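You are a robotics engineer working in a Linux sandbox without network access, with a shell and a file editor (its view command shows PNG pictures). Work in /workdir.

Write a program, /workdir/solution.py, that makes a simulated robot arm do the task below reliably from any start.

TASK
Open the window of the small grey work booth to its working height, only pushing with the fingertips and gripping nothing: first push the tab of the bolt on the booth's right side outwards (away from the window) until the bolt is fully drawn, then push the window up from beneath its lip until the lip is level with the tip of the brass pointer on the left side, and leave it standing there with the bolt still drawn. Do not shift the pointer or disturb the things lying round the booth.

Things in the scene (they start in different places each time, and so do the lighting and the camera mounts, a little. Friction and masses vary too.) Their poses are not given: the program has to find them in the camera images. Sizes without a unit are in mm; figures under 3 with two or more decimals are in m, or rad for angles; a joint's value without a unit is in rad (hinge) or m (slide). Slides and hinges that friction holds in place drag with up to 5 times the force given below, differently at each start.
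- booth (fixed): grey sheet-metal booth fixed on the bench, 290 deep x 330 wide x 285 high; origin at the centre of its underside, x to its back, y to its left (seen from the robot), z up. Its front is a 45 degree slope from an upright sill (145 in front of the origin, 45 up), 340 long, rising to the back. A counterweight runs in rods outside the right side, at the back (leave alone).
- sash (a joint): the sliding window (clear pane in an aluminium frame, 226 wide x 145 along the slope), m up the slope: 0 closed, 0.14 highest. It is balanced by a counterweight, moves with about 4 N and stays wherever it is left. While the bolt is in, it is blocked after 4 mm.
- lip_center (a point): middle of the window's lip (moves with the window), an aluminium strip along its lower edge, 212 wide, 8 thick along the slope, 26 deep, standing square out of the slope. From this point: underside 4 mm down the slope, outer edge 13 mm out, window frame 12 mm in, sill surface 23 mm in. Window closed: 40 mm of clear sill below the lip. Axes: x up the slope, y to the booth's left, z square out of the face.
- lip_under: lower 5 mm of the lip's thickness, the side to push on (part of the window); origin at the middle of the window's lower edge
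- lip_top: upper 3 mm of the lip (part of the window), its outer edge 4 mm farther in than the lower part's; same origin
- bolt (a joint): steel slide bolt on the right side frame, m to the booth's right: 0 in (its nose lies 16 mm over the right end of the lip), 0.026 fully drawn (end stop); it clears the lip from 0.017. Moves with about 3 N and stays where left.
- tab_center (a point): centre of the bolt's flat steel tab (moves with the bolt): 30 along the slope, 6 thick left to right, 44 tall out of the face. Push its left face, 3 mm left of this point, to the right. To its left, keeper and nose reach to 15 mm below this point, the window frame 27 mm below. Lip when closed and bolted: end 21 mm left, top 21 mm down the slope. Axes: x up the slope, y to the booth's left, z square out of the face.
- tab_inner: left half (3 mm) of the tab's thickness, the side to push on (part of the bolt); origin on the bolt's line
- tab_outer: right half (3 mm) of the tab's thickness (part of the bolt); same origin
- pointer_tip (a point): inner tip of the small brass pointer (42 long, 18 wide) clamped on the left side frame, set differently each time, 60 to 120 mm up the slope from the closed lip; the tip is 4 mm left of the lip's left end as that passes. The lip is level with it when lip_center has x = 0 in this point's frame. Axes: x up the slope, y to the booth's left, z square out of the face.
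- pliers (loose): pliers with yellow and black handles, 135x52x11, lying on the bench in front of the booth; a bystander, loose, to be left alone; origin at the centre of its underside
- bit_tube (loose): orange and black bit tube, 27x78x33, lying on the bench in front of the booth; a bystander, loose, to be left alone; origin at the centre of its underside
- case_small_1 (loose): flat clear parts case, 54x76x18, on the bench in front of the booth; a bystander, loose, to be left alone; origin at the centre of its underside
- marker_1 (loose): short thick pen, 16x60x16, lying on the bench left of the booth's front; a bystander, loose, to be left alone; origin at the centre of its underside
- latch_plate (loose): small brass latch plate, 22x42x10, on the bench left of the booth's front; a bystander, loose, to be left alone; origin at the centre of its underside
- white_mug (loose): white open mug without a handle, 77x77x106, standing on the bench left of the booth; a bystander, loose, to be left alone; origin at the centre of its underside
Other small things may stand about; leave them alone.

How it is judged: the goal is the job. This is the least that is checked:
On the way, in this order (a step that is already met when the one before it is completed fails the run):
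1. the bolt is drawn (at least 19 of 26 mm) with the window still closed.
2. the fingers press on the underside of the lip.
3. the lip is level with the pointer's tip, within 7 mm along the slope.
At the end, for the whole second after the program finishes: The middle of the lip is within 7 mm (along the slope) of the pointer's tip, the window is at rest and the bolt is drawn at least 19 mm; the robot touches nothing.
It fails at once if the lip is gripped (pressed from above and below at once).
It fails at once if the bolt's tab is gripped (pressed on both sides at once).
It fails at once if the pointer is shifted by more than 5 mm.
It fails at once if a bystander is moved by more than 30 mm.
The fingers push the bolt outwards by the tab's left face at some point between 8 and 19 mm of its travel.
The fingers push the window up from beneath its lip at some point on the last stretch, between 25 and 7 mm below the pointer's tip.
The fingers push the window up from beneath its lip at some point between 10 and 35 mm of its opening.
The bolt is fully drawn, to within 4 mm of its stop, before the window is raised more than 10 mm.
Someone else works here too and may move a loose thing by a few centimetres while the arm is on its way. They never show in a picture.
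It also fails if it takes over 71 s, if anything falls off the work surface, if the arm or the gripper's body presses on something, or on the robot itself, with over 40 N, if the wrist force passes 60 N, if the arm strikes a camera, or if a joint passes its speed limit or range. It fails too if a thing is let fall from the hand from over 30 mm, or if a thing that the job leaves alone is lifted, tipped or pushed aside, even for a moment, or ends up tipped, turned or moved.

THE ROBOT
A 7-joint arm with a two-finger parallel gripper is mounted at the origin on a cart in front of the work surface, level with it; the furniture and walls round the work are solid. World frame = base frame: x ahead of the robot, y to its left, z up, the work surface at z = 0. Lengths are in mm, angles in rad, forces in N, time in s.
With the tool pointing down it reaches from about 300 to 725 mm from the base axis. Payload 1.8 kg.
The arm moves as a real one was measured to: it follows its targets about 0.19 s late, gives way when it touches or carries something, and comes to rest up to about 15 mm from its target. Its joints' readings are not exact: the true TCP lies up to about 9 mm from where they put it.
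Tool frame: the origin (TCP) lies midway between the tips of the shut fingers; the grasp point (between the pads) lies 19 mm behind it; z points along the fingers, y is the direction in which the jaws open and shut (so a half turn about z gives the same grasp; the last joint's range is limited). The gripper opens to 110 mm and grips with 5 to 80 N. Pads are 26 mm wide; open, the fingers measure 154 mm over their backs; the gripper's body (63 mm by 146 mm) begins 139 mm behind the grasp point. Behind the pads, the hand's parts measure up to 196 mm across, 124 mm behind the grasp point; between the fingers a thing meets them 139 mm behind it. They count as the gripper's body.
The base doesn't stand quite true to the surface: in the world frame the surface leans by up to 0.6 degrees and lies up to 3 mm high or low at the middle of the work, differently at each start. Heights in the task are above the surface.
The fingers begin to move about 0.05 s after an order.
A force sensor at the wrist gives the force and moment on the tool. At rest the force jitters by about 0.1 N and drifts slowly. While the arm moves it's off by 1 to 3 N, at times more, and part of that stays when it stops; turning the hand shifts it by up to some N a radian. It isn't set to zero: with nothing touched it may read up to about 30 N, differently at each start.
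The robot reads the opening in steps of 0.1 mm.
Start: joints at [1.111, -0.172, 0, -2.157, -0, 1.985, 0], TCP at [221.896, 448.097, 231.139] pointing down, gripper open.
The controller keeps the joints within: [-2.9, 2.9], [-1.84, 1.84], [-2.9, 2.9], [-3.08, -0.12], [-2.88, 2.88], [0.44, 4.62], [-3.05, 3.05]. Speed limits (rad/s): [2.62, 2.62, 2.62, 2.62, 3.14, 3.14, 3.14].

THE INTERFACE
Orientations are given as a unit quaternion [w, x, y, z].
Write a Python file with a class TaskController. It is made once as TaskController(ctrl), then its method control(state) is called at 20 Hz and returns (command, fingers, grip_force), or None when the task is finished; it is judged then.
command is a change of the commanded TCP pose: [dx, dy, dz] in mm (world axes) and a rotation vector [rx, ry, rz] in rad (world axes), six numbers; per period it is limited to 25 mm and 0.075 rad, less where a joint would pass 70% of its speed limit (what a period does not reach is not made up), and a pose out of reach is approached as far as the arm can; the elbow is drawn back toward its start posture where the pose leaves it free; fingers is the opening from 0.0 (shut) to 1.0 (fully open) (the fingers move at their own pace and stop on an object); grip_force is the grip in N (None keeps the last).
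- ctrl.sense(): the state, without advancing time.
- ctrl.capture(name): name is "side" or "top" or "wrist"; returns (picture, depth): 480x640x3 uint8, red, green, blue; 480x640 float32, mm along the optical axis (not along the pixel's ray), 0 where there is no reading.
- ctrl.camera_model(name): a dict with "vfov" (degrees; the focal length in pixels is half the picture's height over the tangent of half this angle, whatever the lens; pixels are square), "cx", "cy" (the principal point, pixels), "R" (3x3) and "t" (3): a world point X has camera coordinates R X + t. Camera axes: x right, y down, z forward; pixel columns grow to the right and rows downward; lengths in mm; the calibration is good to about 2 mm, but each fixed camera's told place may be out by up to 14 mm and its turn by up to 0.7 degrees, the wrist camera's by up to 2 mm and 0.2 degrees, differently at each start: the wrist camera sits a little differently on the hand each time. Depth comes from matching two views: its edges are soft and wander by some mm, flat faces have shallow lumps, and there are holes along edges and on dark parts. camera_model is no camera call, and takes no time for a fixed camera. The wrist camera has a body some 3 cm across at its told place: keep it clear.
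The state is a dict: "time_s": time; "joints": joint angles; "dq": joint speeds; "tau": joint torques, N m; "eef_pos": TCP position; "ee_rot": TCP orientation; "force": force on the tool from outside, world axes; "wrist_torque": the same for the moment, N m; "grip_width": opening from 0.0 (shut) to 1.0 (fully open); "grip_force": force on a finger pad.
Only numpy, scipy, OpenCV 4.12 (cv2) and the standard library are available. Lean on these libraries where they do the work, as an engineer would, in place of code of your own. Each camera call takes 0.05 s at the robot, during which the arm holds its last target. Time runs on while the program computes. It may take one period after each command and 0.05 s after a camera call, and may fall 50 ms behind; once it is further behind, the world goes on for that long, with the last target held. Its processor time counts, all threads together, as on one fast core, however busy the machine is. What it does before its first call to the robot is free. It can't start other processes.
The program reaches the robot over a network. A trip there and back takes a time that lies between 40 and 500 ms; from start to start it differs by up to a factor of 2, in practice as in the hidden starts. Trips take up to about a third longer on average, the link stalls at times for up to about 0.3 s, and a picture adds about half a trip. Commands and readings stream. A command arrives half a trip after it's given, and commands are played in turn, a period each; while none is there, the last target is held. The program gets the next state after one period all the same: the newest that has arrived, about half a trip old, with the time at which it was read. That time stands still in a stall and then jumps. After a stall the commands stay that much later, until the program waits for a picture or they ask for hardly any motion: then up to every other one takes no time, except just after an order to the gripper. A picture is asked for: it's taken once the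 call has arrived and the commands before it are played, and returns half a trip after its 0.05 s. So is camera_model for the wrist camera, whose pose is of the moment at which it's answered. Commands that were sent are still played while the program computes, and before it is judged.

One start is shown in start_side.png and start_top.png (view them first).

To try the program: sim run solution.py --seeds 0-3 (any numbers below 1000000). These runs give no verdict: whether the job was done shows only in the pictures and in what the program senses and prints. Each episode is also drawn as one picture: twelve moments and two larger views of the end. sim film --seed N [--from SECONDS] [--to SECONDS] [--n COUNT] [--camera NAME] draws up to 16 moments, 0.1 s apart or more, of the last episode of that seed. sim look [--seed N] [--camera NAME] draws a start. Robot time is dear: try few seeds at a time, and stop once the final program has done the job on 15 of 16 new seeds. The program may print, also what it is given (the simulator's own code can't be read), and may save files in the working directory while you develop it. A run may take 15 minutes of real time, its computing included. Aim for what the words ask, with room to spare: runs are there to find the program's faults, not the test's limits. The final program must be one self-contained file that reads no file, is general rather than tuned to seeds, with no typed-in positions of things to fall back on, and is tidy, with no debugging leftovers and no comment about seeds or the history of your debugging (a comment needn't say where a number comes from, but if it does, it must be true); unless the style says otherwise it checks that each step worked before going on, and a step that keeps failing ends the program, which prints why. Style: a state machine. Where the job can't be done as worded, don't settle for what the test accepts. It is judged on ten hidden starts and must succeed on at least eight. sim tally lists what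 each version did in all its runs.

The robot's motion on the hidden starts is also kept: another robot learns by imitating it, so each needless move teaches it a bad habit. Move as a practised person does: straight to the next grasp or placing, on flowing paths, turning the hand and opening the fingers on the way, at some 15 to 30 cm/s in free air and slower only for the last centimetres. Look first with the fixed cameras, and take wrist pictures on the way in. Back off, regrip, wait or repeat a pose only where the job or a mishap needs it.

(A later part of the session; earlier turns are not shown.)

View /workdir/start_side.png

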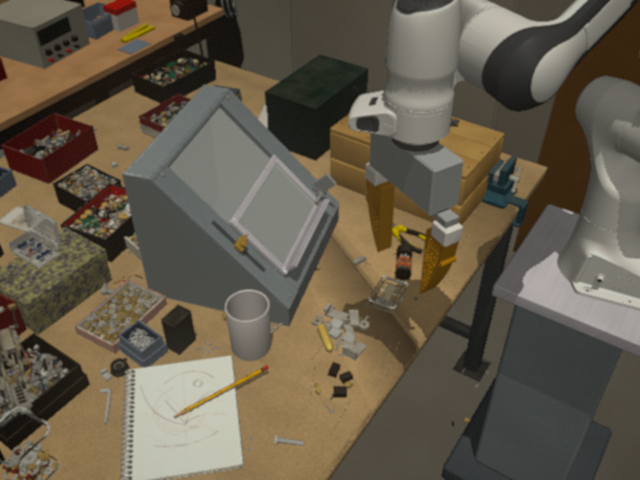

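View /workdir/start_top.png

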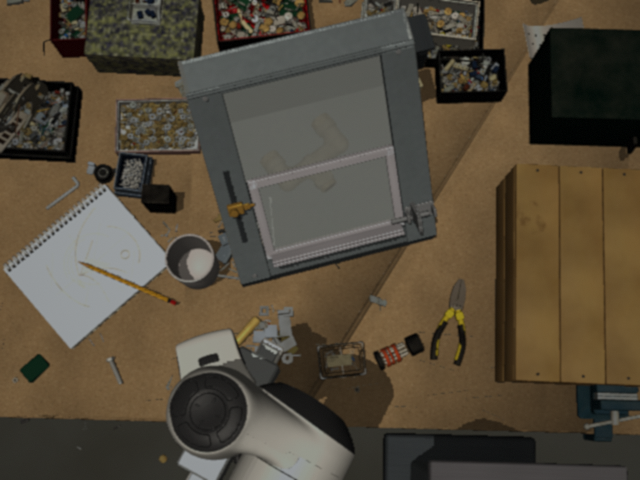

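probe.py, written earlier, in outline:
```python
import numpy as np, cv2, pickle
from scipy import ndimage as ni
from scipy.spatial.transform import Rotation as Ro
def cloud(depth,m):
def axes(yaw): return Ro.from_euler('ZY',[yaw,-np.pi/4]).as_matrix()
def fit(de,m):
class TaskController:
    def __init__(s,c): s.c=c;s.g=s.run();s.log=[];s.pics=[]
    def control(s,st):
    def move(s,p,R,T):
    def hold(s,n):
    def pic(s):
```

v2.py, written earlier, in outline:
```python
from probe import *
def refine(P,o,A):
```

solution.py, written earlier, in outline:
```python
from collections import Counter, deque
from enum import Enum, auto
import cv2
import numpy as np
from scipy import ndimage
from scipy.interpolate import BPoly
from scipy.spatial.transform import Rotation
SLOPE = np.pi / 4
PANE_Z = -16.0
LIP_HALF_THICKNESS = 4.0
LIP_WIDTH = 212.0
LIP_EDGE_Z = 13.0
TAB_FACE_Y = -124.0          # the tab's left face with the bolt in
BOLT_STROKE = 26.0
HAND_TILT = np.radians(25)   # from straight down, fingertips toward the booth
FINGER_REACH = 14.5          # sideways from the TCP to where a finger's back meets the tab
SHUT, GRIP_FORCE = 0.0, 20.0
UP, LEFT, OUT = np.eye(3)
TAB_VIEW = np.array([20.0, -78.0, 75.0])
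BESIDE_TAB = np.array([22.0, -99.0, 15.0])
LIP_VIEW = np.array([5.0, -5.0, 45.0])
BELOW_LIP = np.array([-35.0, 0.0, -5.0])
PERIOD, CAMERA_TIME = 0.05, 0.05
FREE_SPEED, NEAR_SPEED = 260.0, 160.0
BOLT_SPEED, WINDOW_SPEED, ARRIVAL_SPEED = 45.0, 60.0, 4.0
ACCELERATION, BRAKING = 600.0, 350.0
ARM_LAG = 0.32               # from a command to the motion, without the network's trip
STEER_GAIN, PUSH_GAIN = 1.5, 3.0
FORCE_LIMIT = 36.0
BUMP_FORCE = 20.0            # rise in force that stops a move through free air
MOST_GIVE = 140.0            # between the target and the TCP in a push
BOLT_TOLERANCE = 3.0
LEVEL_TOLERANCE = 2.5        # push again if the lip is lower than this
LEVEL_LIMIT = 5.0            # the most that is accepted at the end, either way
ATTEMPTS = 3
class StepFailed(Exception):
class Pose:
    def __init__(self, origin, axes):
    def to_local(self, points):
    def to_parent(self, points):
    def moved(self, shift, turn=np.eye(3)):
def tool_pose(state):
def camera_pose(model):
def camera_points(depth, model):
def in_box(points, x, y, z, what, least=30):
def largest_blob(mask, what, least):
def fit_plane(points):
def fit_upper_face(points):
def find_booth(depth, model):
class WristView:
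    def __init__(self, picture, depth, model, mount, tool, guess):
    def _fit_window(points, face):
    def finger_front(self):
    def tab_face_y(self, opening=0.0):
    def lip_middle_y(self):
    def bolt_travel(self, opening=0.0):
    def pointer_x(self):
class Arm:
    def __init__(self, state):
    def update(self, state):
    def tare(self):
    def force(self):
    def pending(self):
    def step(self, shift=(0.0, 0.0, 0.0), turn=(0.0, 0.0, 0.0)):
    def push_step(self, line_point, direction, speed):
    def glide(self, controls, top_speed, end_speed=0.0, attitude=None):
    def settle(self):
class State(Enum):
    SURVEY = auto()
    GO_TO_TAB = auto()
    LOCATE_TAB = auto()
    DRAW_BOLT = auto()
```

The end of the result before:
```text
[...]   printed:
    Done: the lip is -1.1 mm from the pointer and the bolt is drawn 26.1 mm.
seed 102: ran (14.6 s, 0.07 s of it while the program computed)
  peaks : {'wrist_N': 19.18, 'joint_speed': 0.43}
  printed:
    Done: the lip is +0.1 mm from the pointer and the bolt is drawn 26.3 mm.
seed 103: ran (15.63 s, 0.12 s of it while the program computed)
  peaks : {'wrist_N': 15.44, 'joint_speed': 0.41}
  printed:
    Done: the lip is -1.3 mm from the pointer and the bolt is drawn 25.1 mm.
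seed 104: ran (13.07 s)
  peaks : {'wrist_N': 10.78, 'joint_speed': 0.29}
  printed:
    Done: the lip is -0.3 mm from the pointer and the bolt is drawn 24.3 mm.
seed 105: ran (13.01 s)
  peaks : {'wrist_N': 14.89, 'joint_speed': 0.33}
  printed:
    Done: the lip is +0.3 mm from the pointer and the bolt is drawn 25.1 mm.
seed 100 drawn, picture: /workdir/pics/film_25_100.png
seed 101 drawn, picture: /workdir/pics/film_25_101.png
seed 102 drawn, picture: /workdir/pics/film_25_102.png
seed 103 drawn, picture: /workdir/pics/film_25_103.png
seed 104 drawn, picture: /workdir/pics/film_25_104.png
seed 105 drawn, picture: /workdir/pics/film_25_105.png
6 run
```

```bash
cd /workdir; cat > v4.py <<'E'
import pickle,glob
from probe import axes
from solution import *
from v2 import sc
V=[]
for fn in ('p297','p320'):
    o,yaw,log,pics=pickle.load(open(f'data/{fn}.pkl','rb'));(im,de),s0,m,s1=pics[3];t=tool_pose(s1);c=camera_pose(m);mt=Pose(t.to_local(c.origin),t.axes.T@c.axes)
    v=WristView(im,de,m,mt,t,Pose(o,axes(yaw)));v=WristView(im,de,m,mt,t,v.face.moved(LEFT*(v.tab_face_y()-TAB_FACE_Y)));V.append((fn,v,0))
for fn in sorted(glob.glob('data/r*.pkl')):
    log,pics,wm,mount,tm=pickle.load(open(fn,'rb'))
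    for i in (2,-1):
        n,(im,de),st,f=pics[i];v=WristView(im,de,wm,Pose(*mount),tool_pose(st),Pose(*f))
        if i==2:h=v.pointer_x()
        V.append((fn,v,h-v.pointer_x()))
ims=[]
for fn,v,op in V:
    m=v.lip_middle_y();P=v.points+[op,-m,0];t=v.tab_face_y(op)-m
    k=in_box(P,(8,22),(-128,-109),(-9,2),'',1)
    print(fn,'op %.0f travel %.1f'%(op,v.bolt_travel(op)),len(k),'keeper %.1f  keeper-tab %.1f'%(np.percentile(k[:,1],70),np.percentile(k[:,1],70)-t))
    q=(P[:,0]>8)&(P[:,0]<22)|((P[:,2]>15)&(abs(P[:,0]-25)<15));ims.append(sc(P[q,1],P[q,2],(-170,-90),(-25,40),k=5))
cv2.imwrite('a.png',np.vstack([np.hstack(ims[i:i+4]) for i in range(0,16,4)]))
E
python3 v4.py
```

View /workdir/a.png

View /workdir/pics/film_25_104.png

```text
p297 op 0 travel 2.6 564 keeper -117.6  keeper-tab 9.1
p320 op 0 travel 1.3 480 keeper -116.7  keeper-tab 8.5
data/r321704.pkl op 0 travel 1.6 410 keeper -116.9  keeper-tab 8.8
data/r321704.pkl op 106 travel 25.9 201 keeper -117.0  keeper-tab 32.9
data/r345382.pkl op 0 travel 25.3 274 keeper -117.4  keeper-tab 31.9
data/r345382.pkl op 109 travel 25.5 200 keeper -116.7  keeper-tab 32.8
data/r353833.pkl op 0 travel 26.2 273 keeper -117.1  keeper-tab 33.1
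data/r353833.pkl op 69 travel 26.2 239 keeper -117.3  keeper-tab 32.9
data/r356540.pkl op 0 travel 25.4 286 keeper -116.2  keeper-tab 33.2
data/r356540.pkl op 66 travel 25.9 228 keeper -117.5  keeper-tab 32.4
data/r359837.pkl op 0 travel 25.9 269 keeper -117.2  keeper-tab 32.7
data/r359837.pkl op 67 travel 25.9 221 keeper -117.3  keeper-tab 32.5
data/r359936.pkl op 0 travel 26.9 248 keeper -118.6  keeper-tab 32.4
data/r359936.pkl op 111 travel 27.2 180 keeper -118.2  keeper-tab 33.0
data/r363159.pkl op 0 travel 25.3 249 keeper -117.2  keeper-tab 32.2
data/r363159.pkl op 66 travel 25.2 256 keeper -117.0  keeper-tab 32.2
```

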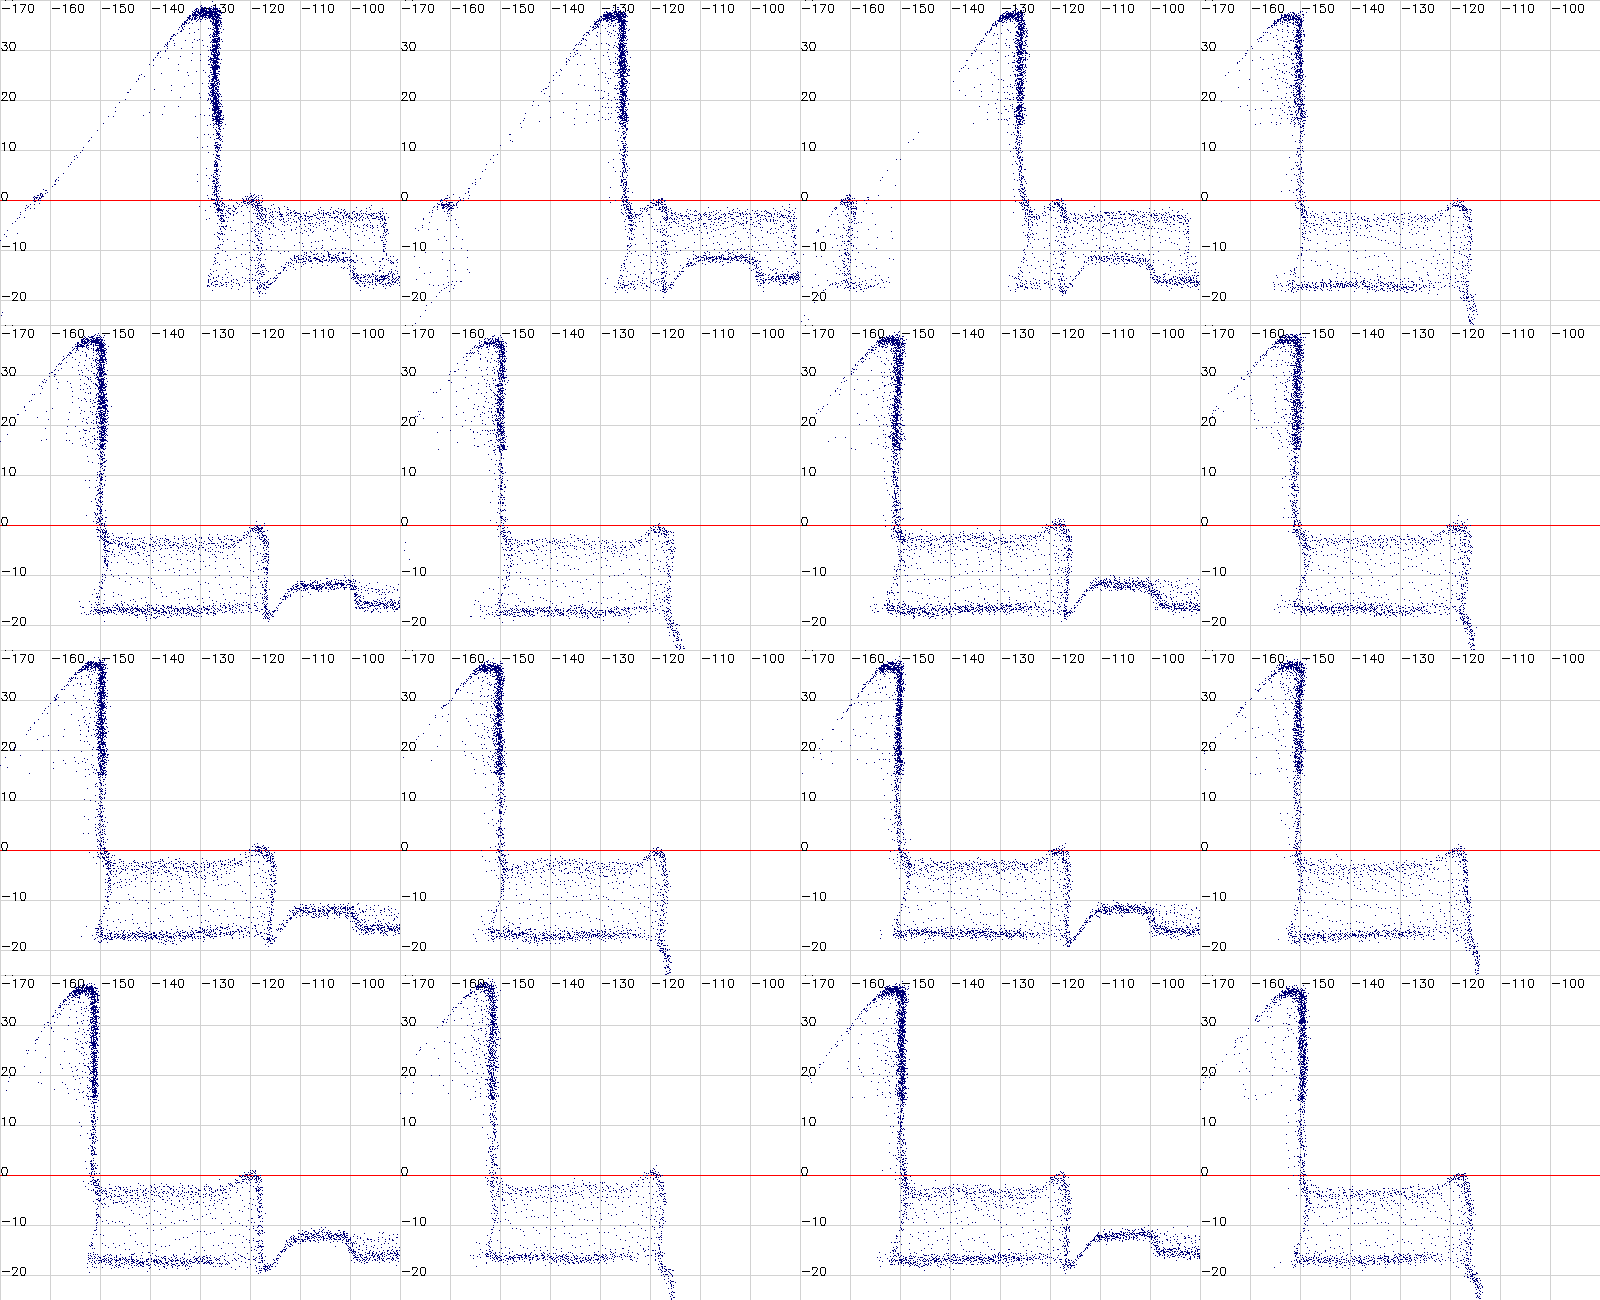

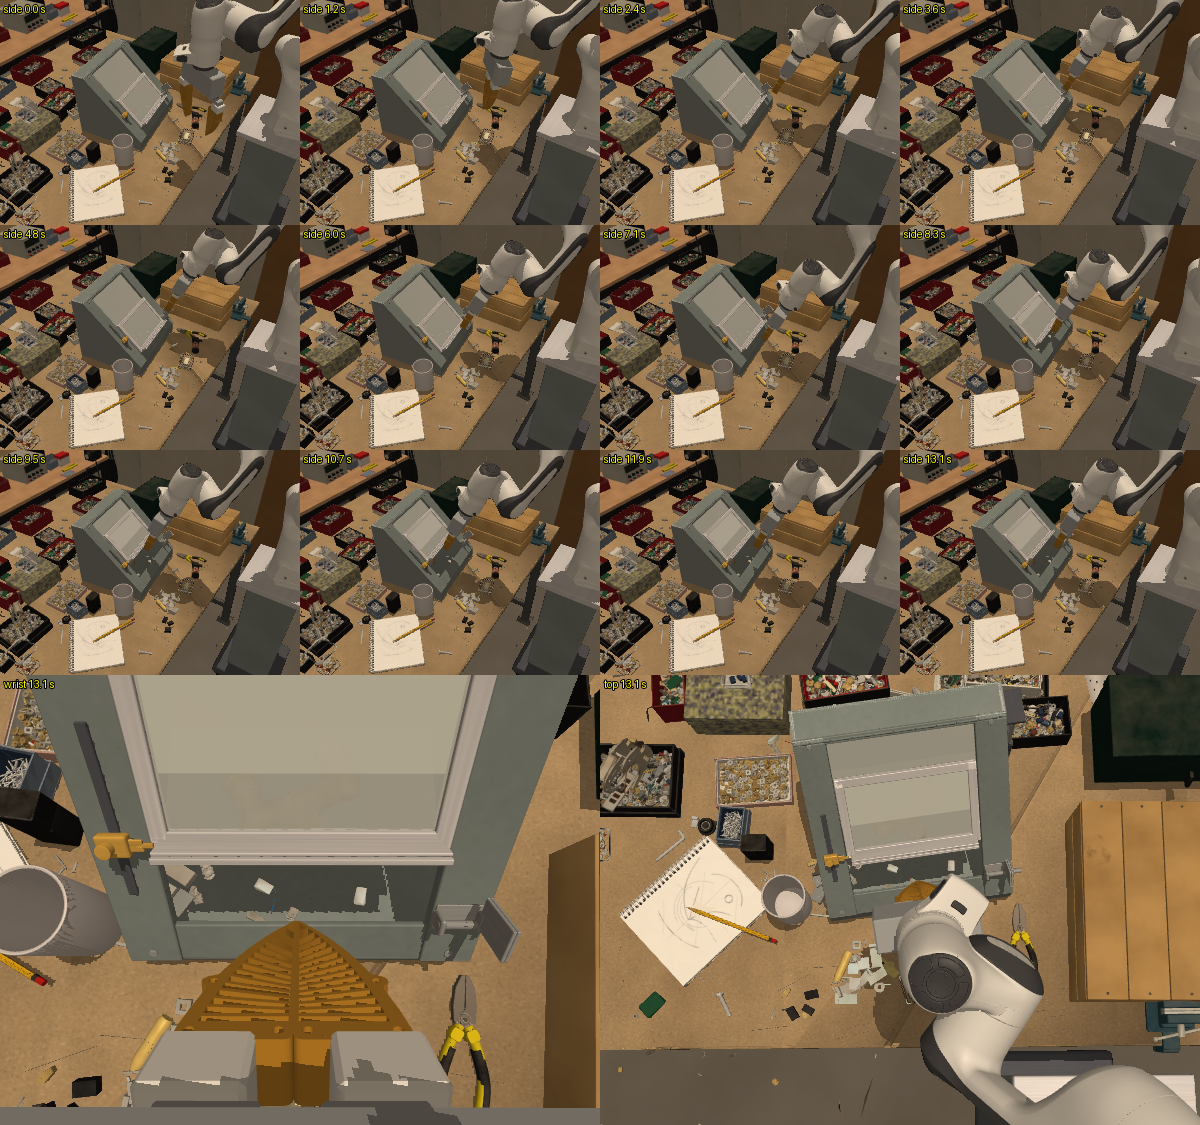

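```bash
cd /workdir; sim run solution.py --seeds 106-110 | sed 's/(forces.*limit)//' | grep -v printed; sed -n 1,160p solution.py
```

```text
seed 106: ran (15.02 s, 0.07 s of it while the program computed)
  peaks : {'wrist_N': 17.78, 'joint_speed': 0.3}
    Done: the lip is -0.6 mm from the pointer and the bolt is drawn 24.5 mm.
seed 107: ran (15.26 s, 0.13 s of it while the program computed)
  peaks : {'wrist_N': 18.7, 'joint_speed': 0.36}
    Done: the lip is -1.3 mm from the pointer and the bolt is drawn 25.6 mm.
seed 108: ran (13.99 s, 0.12 s of it while the program computed)
  peaks : {'wrist_N': 14.26, 'joint_speed': 0.33}
    Done: the lip is +0.6 mm from the pointer and the bolt is drawn 26.3 mm.
seed 109: ran (14.63 s, 0.07 s of it while the program computed)
  peaks : {'wrist_N': 14.31, 'joint_speed': 0.37}
    Done: the lip is +1.3 mm from the pointer and the bolt is drawn 25.9 mm.
seed 110: ran (14.92 s)
  peaks : {'wrist_N': 20.16, 'joint_speed': 0.32}
    Done: the lip is +1.1 mm from the pointer and the bolt is drawn 25.7 mm.
seed 106 drawn, picture: /workdir/pics/film_30_106.png
seed 107 drawn, picture: /workdir/pics/film_30_107.png
seed 108 drawn, picture: /workdir/pics/film_30_108.png
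seed 109 drawn, picture: /workdir/pics/film_30_109.png
seed 110 drawn, picture: /workdir/pics/film_30_110.png
5 run
"""Draw the booth's bolt, then push its window up to the pointer, with shut fingertips.

Lengths are in mm. "Face coordinates" have their origin at the middle of the lip,
x up the slope, y to the booth's left and z square out of the face.
"""
from collections import Counter, deque
from enum import Enum, auto

import cv2
import numpy as np
from scipy import ndimage
from scipy.interpolate import BPoly
from scipy.spatial.transform import Rotation

# The booth, in face coordinates.
SLOPE = np.pi / 4
PANE_Z = -16.0
LIP_HALF_THICKNESS = 4.0
LIP_WIDTH = 212.0
LIP_EDGE_Z = 13.0
TAB_FACE_Y = -124.0          # the tab's left face with the bolt in
BOLT_STROKE = 26.0

# The hand.
HAND_TILT = np.radians(25)   # from straight down, fingertips toward the booth
FINGER_REACH = 14.5          # sideways from the TCP to where a finger's back meets the tab
SHUT, GRIP_FORCE = 0.0, 20.0

# Places of the TCP, in face coordinates.
UP, LEFT, OUT = np.eye(3)
TAB_VIEW = np.array([20.0, -78.0, 75.0])
BESIDE_TAB = np.array([22.0, -99.0, 15.0])
LIP_VIEW = np.array([5.0, -5.0, 45.0])
BELOW_LIP = np.array([-35.0, 0.0, -5.0])

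# Motion, in mm, s and N.
PERIOD, CAMERA_TIME = 0.05, 0.05
FREE_SPEED, NEAR_SPEED = 260.0, 160.0
BOLT_SPEED, WINDOW_SPEED, ARRIVAL_SPEED = 45.0, 60.0, 4.0
ACCELERATION, BRAKING = 600.0, 350.0
ARM_LAG = 0.32               # from a command to the motion, without the network's trip
STEER_GAIN, PUSH_GAIN = 1.5, 3.0
FORCE_LIMIT = 36.0
BUMP_FORCE = 20.0            # rise in force that stops a move through free air
MOST_GIVE = 140.0            # between the target and the TCP in a push

# What counts as done.
BOLT_TOLERANCE = 3.0
LEVEL_TOLERANCE = 2.5        # push again if the lip is lower than this
LEVEL_LIMIT = 5.0            # the most that is accepted at the end, either way
ATTEMPTS = 3


class StepFailed(Exception):
    """A step did not do what it should."""


class Pose:
    """A frame, given by its origin and axes (columns) in its parent frame."""

    def __init__(self, origin, axes):
        self.origin, self.axes = np.asarray(origin, float), axes

    def to_local(self, points):
        return (points - self.origin) @ self.axes

    def to_parent(self, points):
        return np.asarray(points) @ self.axes.T + self.origin

    def moved(self, shift, turn=np.eye(3)):
        """This frame, shifted and then turned in its own axes."""
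        return Pose(self.to_parent(shift), self.axes @ turn)


def tool_pose(state):
    return Pose(state["eef_pos"], Rotation.from_quat(state["ee_rot"], scalar_first=True).as_matrix())


def camera_pose(model):
    return Pose(-model["R"].T @ model["t"], model["R"].T)


# ---------------------------------------------------------------- perception

def camera_points(depth, model):
    """The point of each pixel, in camera coordinates."""
    focal = depth.shape[0] / 2 / np.tan(np.radians(model["vfov"]) / 2)
    rows, cols = np.ogrid[:depth.shape[0], :depth.shape[1]]
    return np.dstack([(cols - model["cx"]) / focal * depth, (rows - model["cy"]) / focal * depth, depth])


def in_box(points, x, y, z, what, least=30):
    """The points within the three ranges, where `what` is expected."""
    for axis, (low, high) in enumerate((x, y, z)):
        points = points[(points[:, axis] > low) & (points[:, axis] < high)]
    if len(points) < least:
        raise StepFailed(f"cannot see {what}")
    return points


def largest_blob(mask, what, least):
    labels, _ = ndimage.label(mask)
    sizes = np.bincount(labels.ravel(), minlength=2)[1:]
    if sizes.max() < least:
        raise StepFailed(f"cannot see {what}")
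    return labels == 1 + sizes.argmax()


def fit_plane(points):
    """Centre and upward normal of a plane through the points, less their outliers."""
    inliers = points
    for _ in range(3):
        centre = inliers.mean(axis=0)
        normal = np.linalg.eigh(np.cov(inliers.T))[1][:, 0]
        distance = np.abs((points - centre) @ normal)
        inliers = points[distance < 3 * np.median(distance)]
    return centre, normal * np.sign(normal[2])


def fit_upper_face(points):
    """Slope and offset of the line x(y) along the up-slope side of a strip of points."""
    inliers = points
    for band in (6.0, 3.0, 2.0, 1.5):
        rise = points[:, 0] - np.polyfit(inliers[:, 1], inliers[:, 0], 1)[0] * points[:, 1]
        inliers = points[np.abs(rise - np.percentile(rise, 65)) < band]
        if len(inliers) < 30:
            raise StepFailed("the lip does not look straight")
    return np.polyfit(inliers[:, 1], inliers[:, 0], 1)


def find_booth(depth, model):
    """Rough face frame from the top camera: the largest slope facing the robot, and its ridge."""
    seen = depth > 0
    points = camera_pose(model).to_parent(camera_points(depth, model))
    weight = seen.astype(np.float32)
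    smooth = cv2.GaussianBlur(points.astype(np.float32) * weight[..., None], (0, 0), 3)
    smooth /= np.maximum(cv2.GaussianBlur(weight, (0, 0), 3), 1e-3)[..., None]
    normals = np.cross(*np.gradient(smooth, axis=(0, 1)))
    normals /= np.linalg.norm(normals, axis=2, keepdims=True) + 1e-9
    sloping = (np.abs(normals[..., 2] - np.cos(SLOPE)) < 0.17) & (normals[..., 0] < -0.35)
    sloping &= (smooth[..., 2] > 30) & (smooth[..., 2] < 260)
    front = points[largest_blob(ndimage.binary_opening(sloping, iterations=4), "the booth", 10000) & seen]
    centre, normal = fit_plane(front)
    yaw = np.arctan2(-normal[1], -normal[0])
    face = Pose(centre, Rotation.from_euler("ZY", [yaw, -SLOPE]).as_matrix())
    face = face.moved(LEFT * np.percentile(face.to_local(front)[:, 1], [2, 98]).mean())
    raised = face.to_local(points[seen & (points[..., 2] > 60)])
    ridge = in_box(raised, (-220, -40), (-90, 90), (16, 50), "the lip")
    return face.moved([np.median(ridge[:, 0]), 0, np.percentile(ridge[:, 2], 90) - LIP_EDGE_Z])


class WristView:
    """One wrist picture, with the face frame fitted to the window in it."""

    def __init__(self, picture, depth, model, mount, tool, guess):
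        local = mount.to_parent(camera_points(depth, model))
        x, y, z = np.moveaxis(local, 2, 0)
        hand = (depth > 0) & (z < 3) & (x < 16 - 0.2 * z) & (np.abs(y) < 8 - 0.6 * z)
        self.scene = (depth > 0) & (cv2.dilate(hand.astype(np.uint8), np.ones((15, 15), np.uint8)) == 0)
        self.picture, self.hand_points = picture, local[hand]
```

```bash
cd /workdir; sim run solution.py --seeds 111-115 | sed 's/(forces.*limit)//' | grep -v 'printed\|drawn,'; sim tally; python3 - <<'E'
import cv2,glob,numpy as np
I=[cv2.imread(glob.glob(f'pics/film_*_{s}.png')[0]) for s in range(100,116)]
W=[cv2.resize(i[675:,:600],(480,360),interpolation=cv2.INTER_AREA) for i in I]
cv2.imwrite('a.png',np.vstack([np.hstack(W[k:k+4]) for k in range(0,16,4)]))
S=[np.hstack([i[40:225,50:280],i[490:675,950:1180]]) for i in I]
cv2.imwrite('b.png',np.vstack([np.hstack(S[k:k+4]) for k in range(0,16,4)]))
E
```

View /workdir/a.png

View /workdir/b.png

```text
seed 111: ran (14.42 s, 0.07 s of it while the program computed)
  peaks : {'wrist_N': 23.35, 'joint_speed': 0.34}
    Done: the lip is -0.6 mm from the pointer and the bolt is drawn 25.6 mm.
seed 112: ran (13.64 s)
  peaks : {'wrist_N': 15.65, 'joint_speed': 0.37}
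    Done: the lip is +0.6 mm from the pointer and the bolt is drawn 25.7 mm.
seed 113: ran (13.8 s, 0.12 s of it while the program computed)
  peaks : {'wrist_N': 13.45, 'joint_speed': 0.32}
    Done: the lip is +0.0 mm from the pointer and the bolt is drawn 25.9 mm.
seed 114: ran (12.38 s, 0.07 s of it while the program computed)
  peaks : {'wrist_N': 10.92, 'joint_speed': 0.39}
    Done: the lip is +0.2 mm from the pointer and the bolt is drawn 25.5 mm.
seed 115: ran (13.48 s, 0.05 s of it while the program computed)
  peaks : {'wrist_N': 9.39, 'joint_speed': 0.27}
    Done: the lip is +1.1 mm from the pointer and the bolt is drawn 26.2 mm.
5 run
version 1, grab.py: 6 runs, on seeds 0-5; peak wrist force 0 N, highest fall 0 mm, largest shift of a thing to be left alone 0 mm
version 2, probe.py: 2 runs, on seeds 0-1; peak wrist force 1 N, highest fall 0 mm, largest shift of a thing to be left alone 0 mm
version 3, dev.py: 2 runs, on seeds 0-1; peak wrist force 25 N, highest fall 0 mm, largest shift of a thing to be left alone 0 mm
version 4, dev.py: 4 runs, on seeds 2-5; peak wrist force 0 N, highest fall 0 mm, largest shift of a thing to be left alone 0 mm
version 5, dev.py: 4 runs, on seeds 2-5; peak wrist force 18 N, highest fall 0 mm, largest shift of a thing to be left alone 0 mm
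version 6, fault.py: 1 runs, on seeds 6; peak wrist force 17 N, highest fall 0 mm, largest shift of a thing to be left alone 0 mm
version 7, solution.py as it stands: 16 runs, on seeds 100-115; peak wrist force 23 N, highest fall 0 mm, largest shift of a thing to be left alone 0 mm
```

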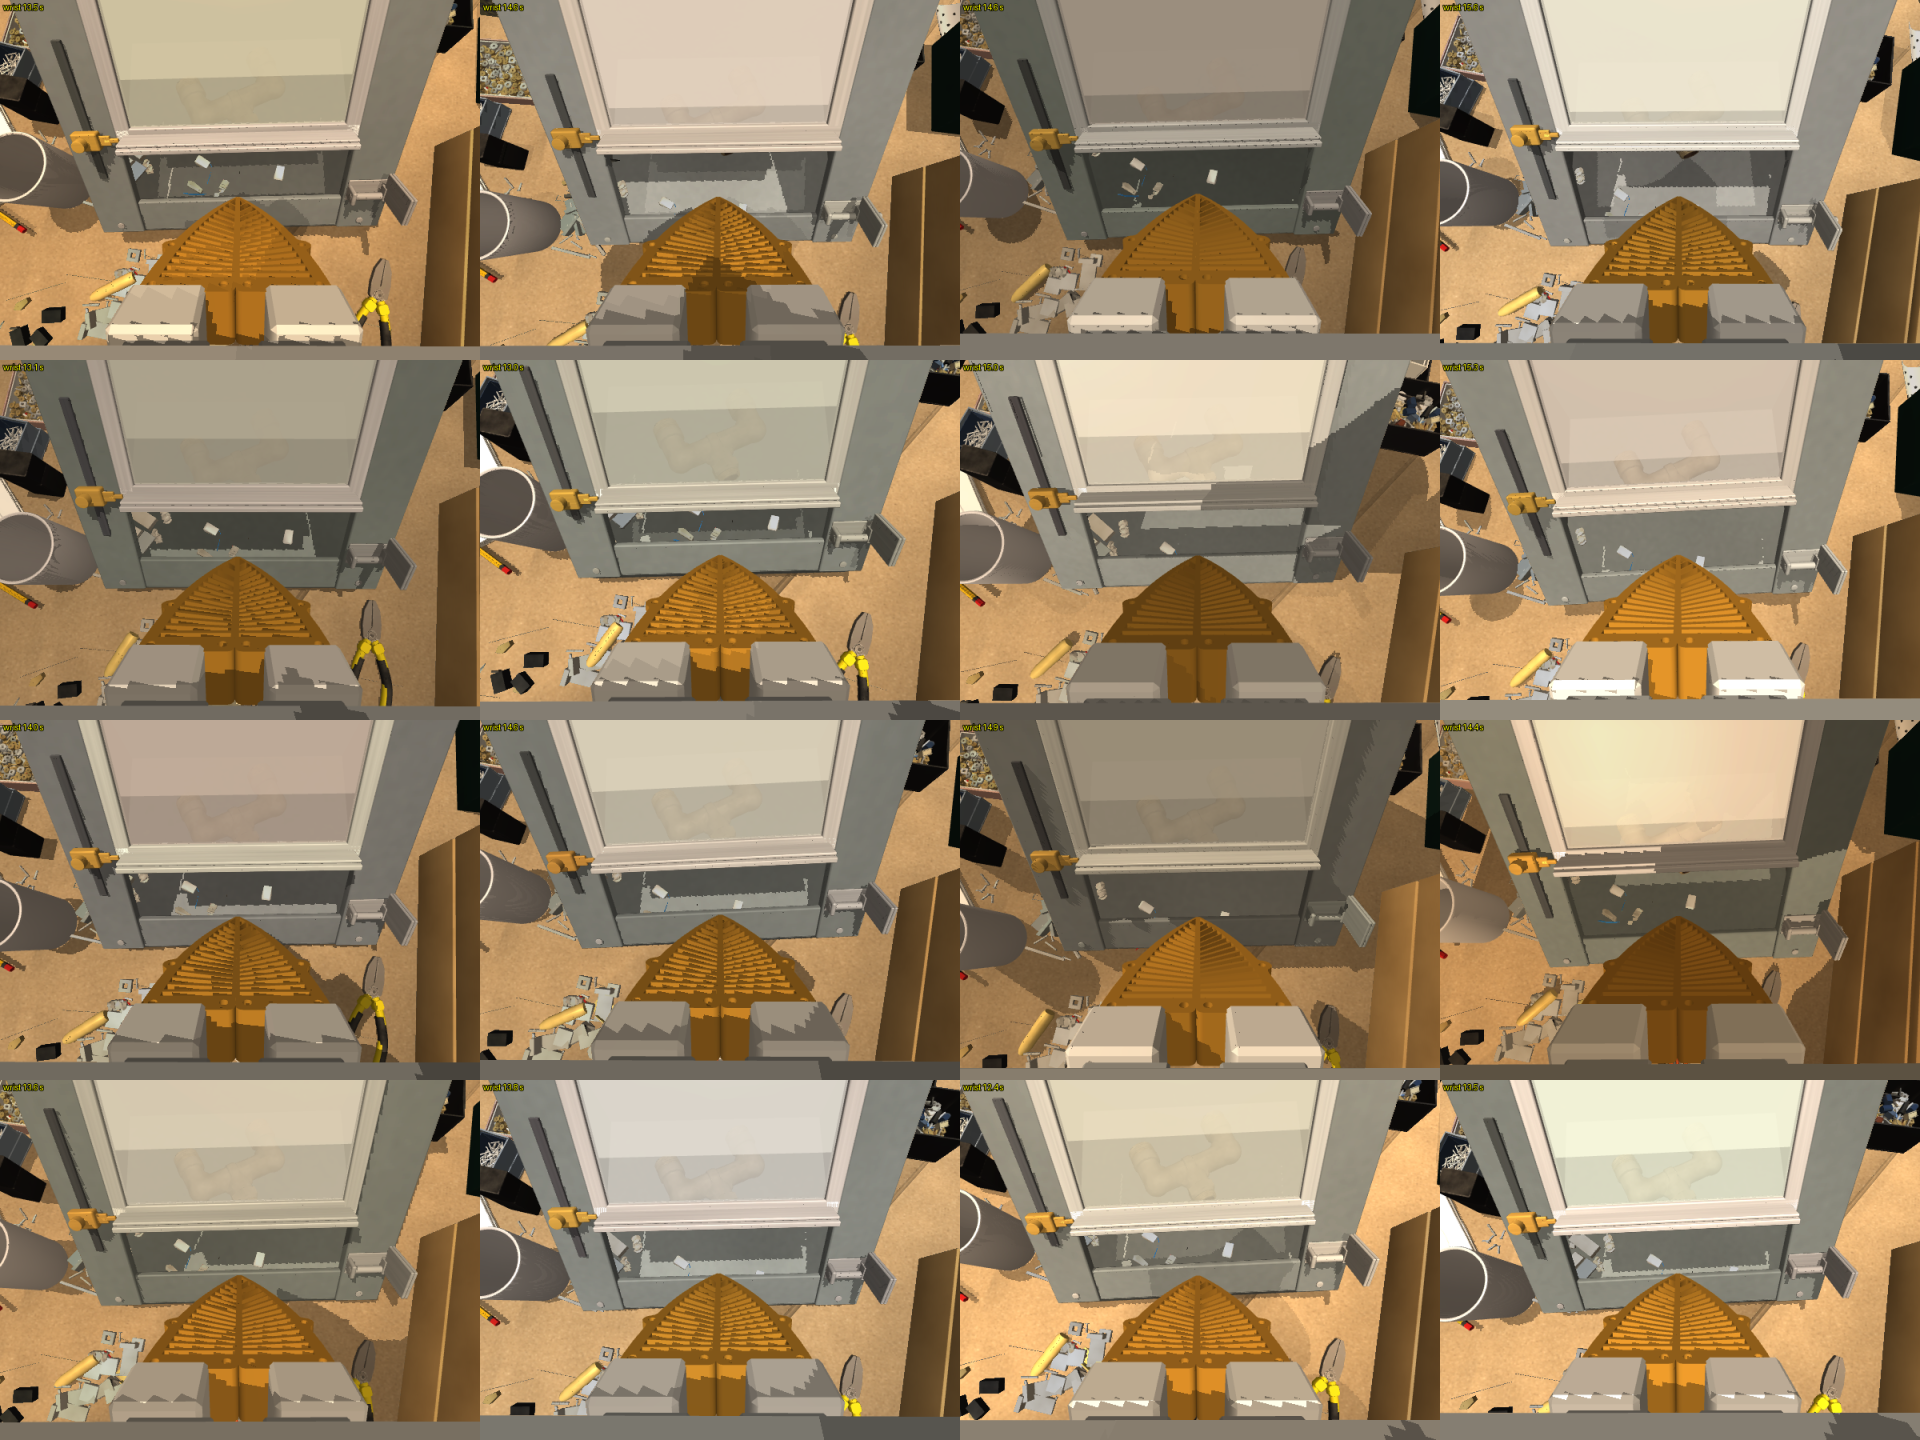

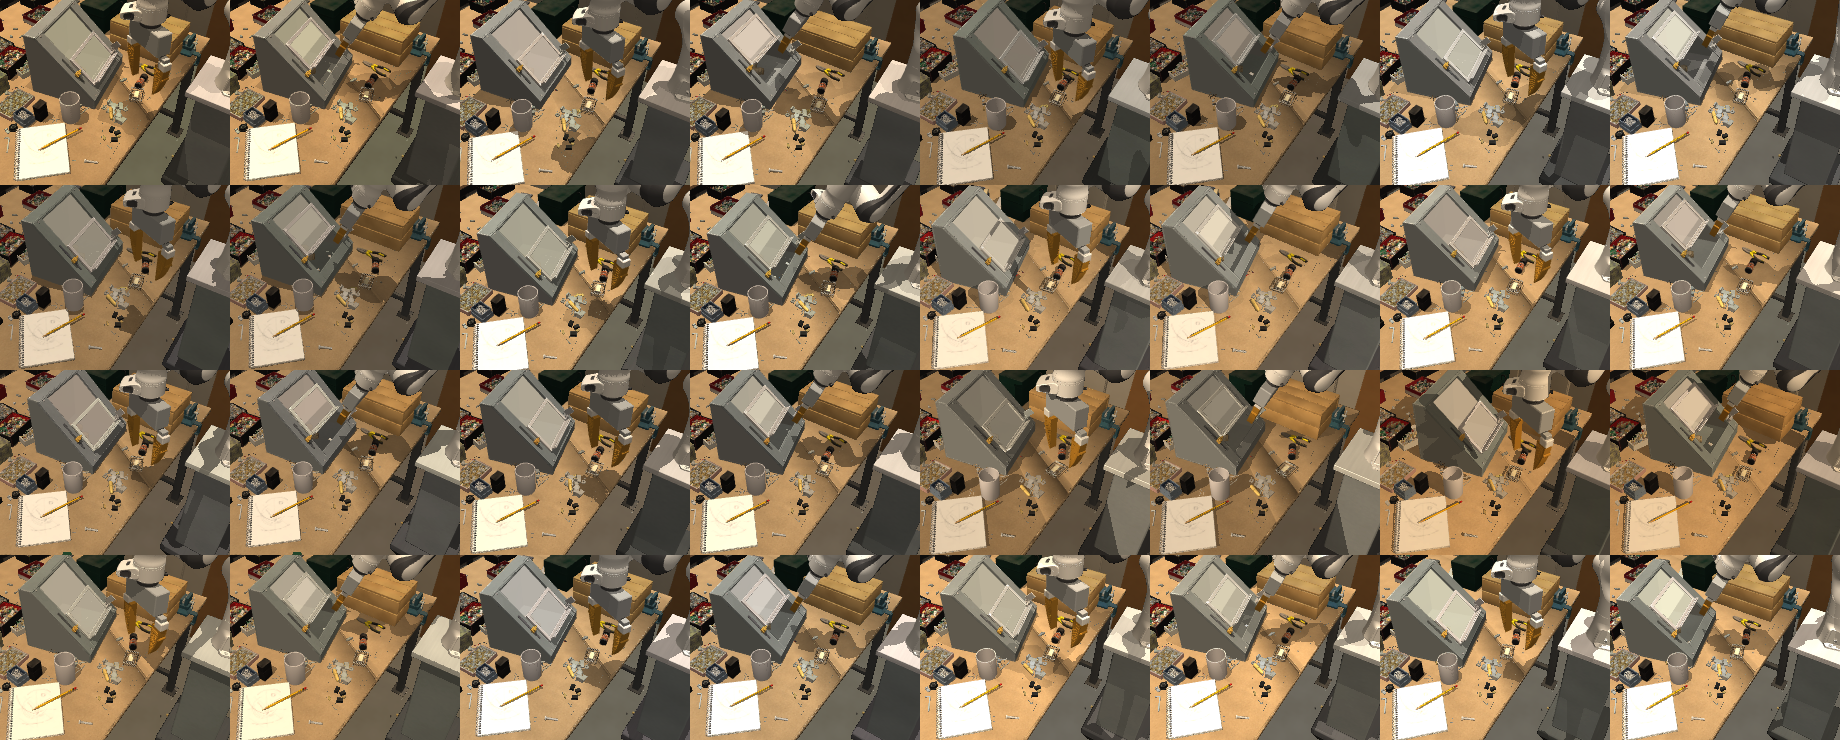

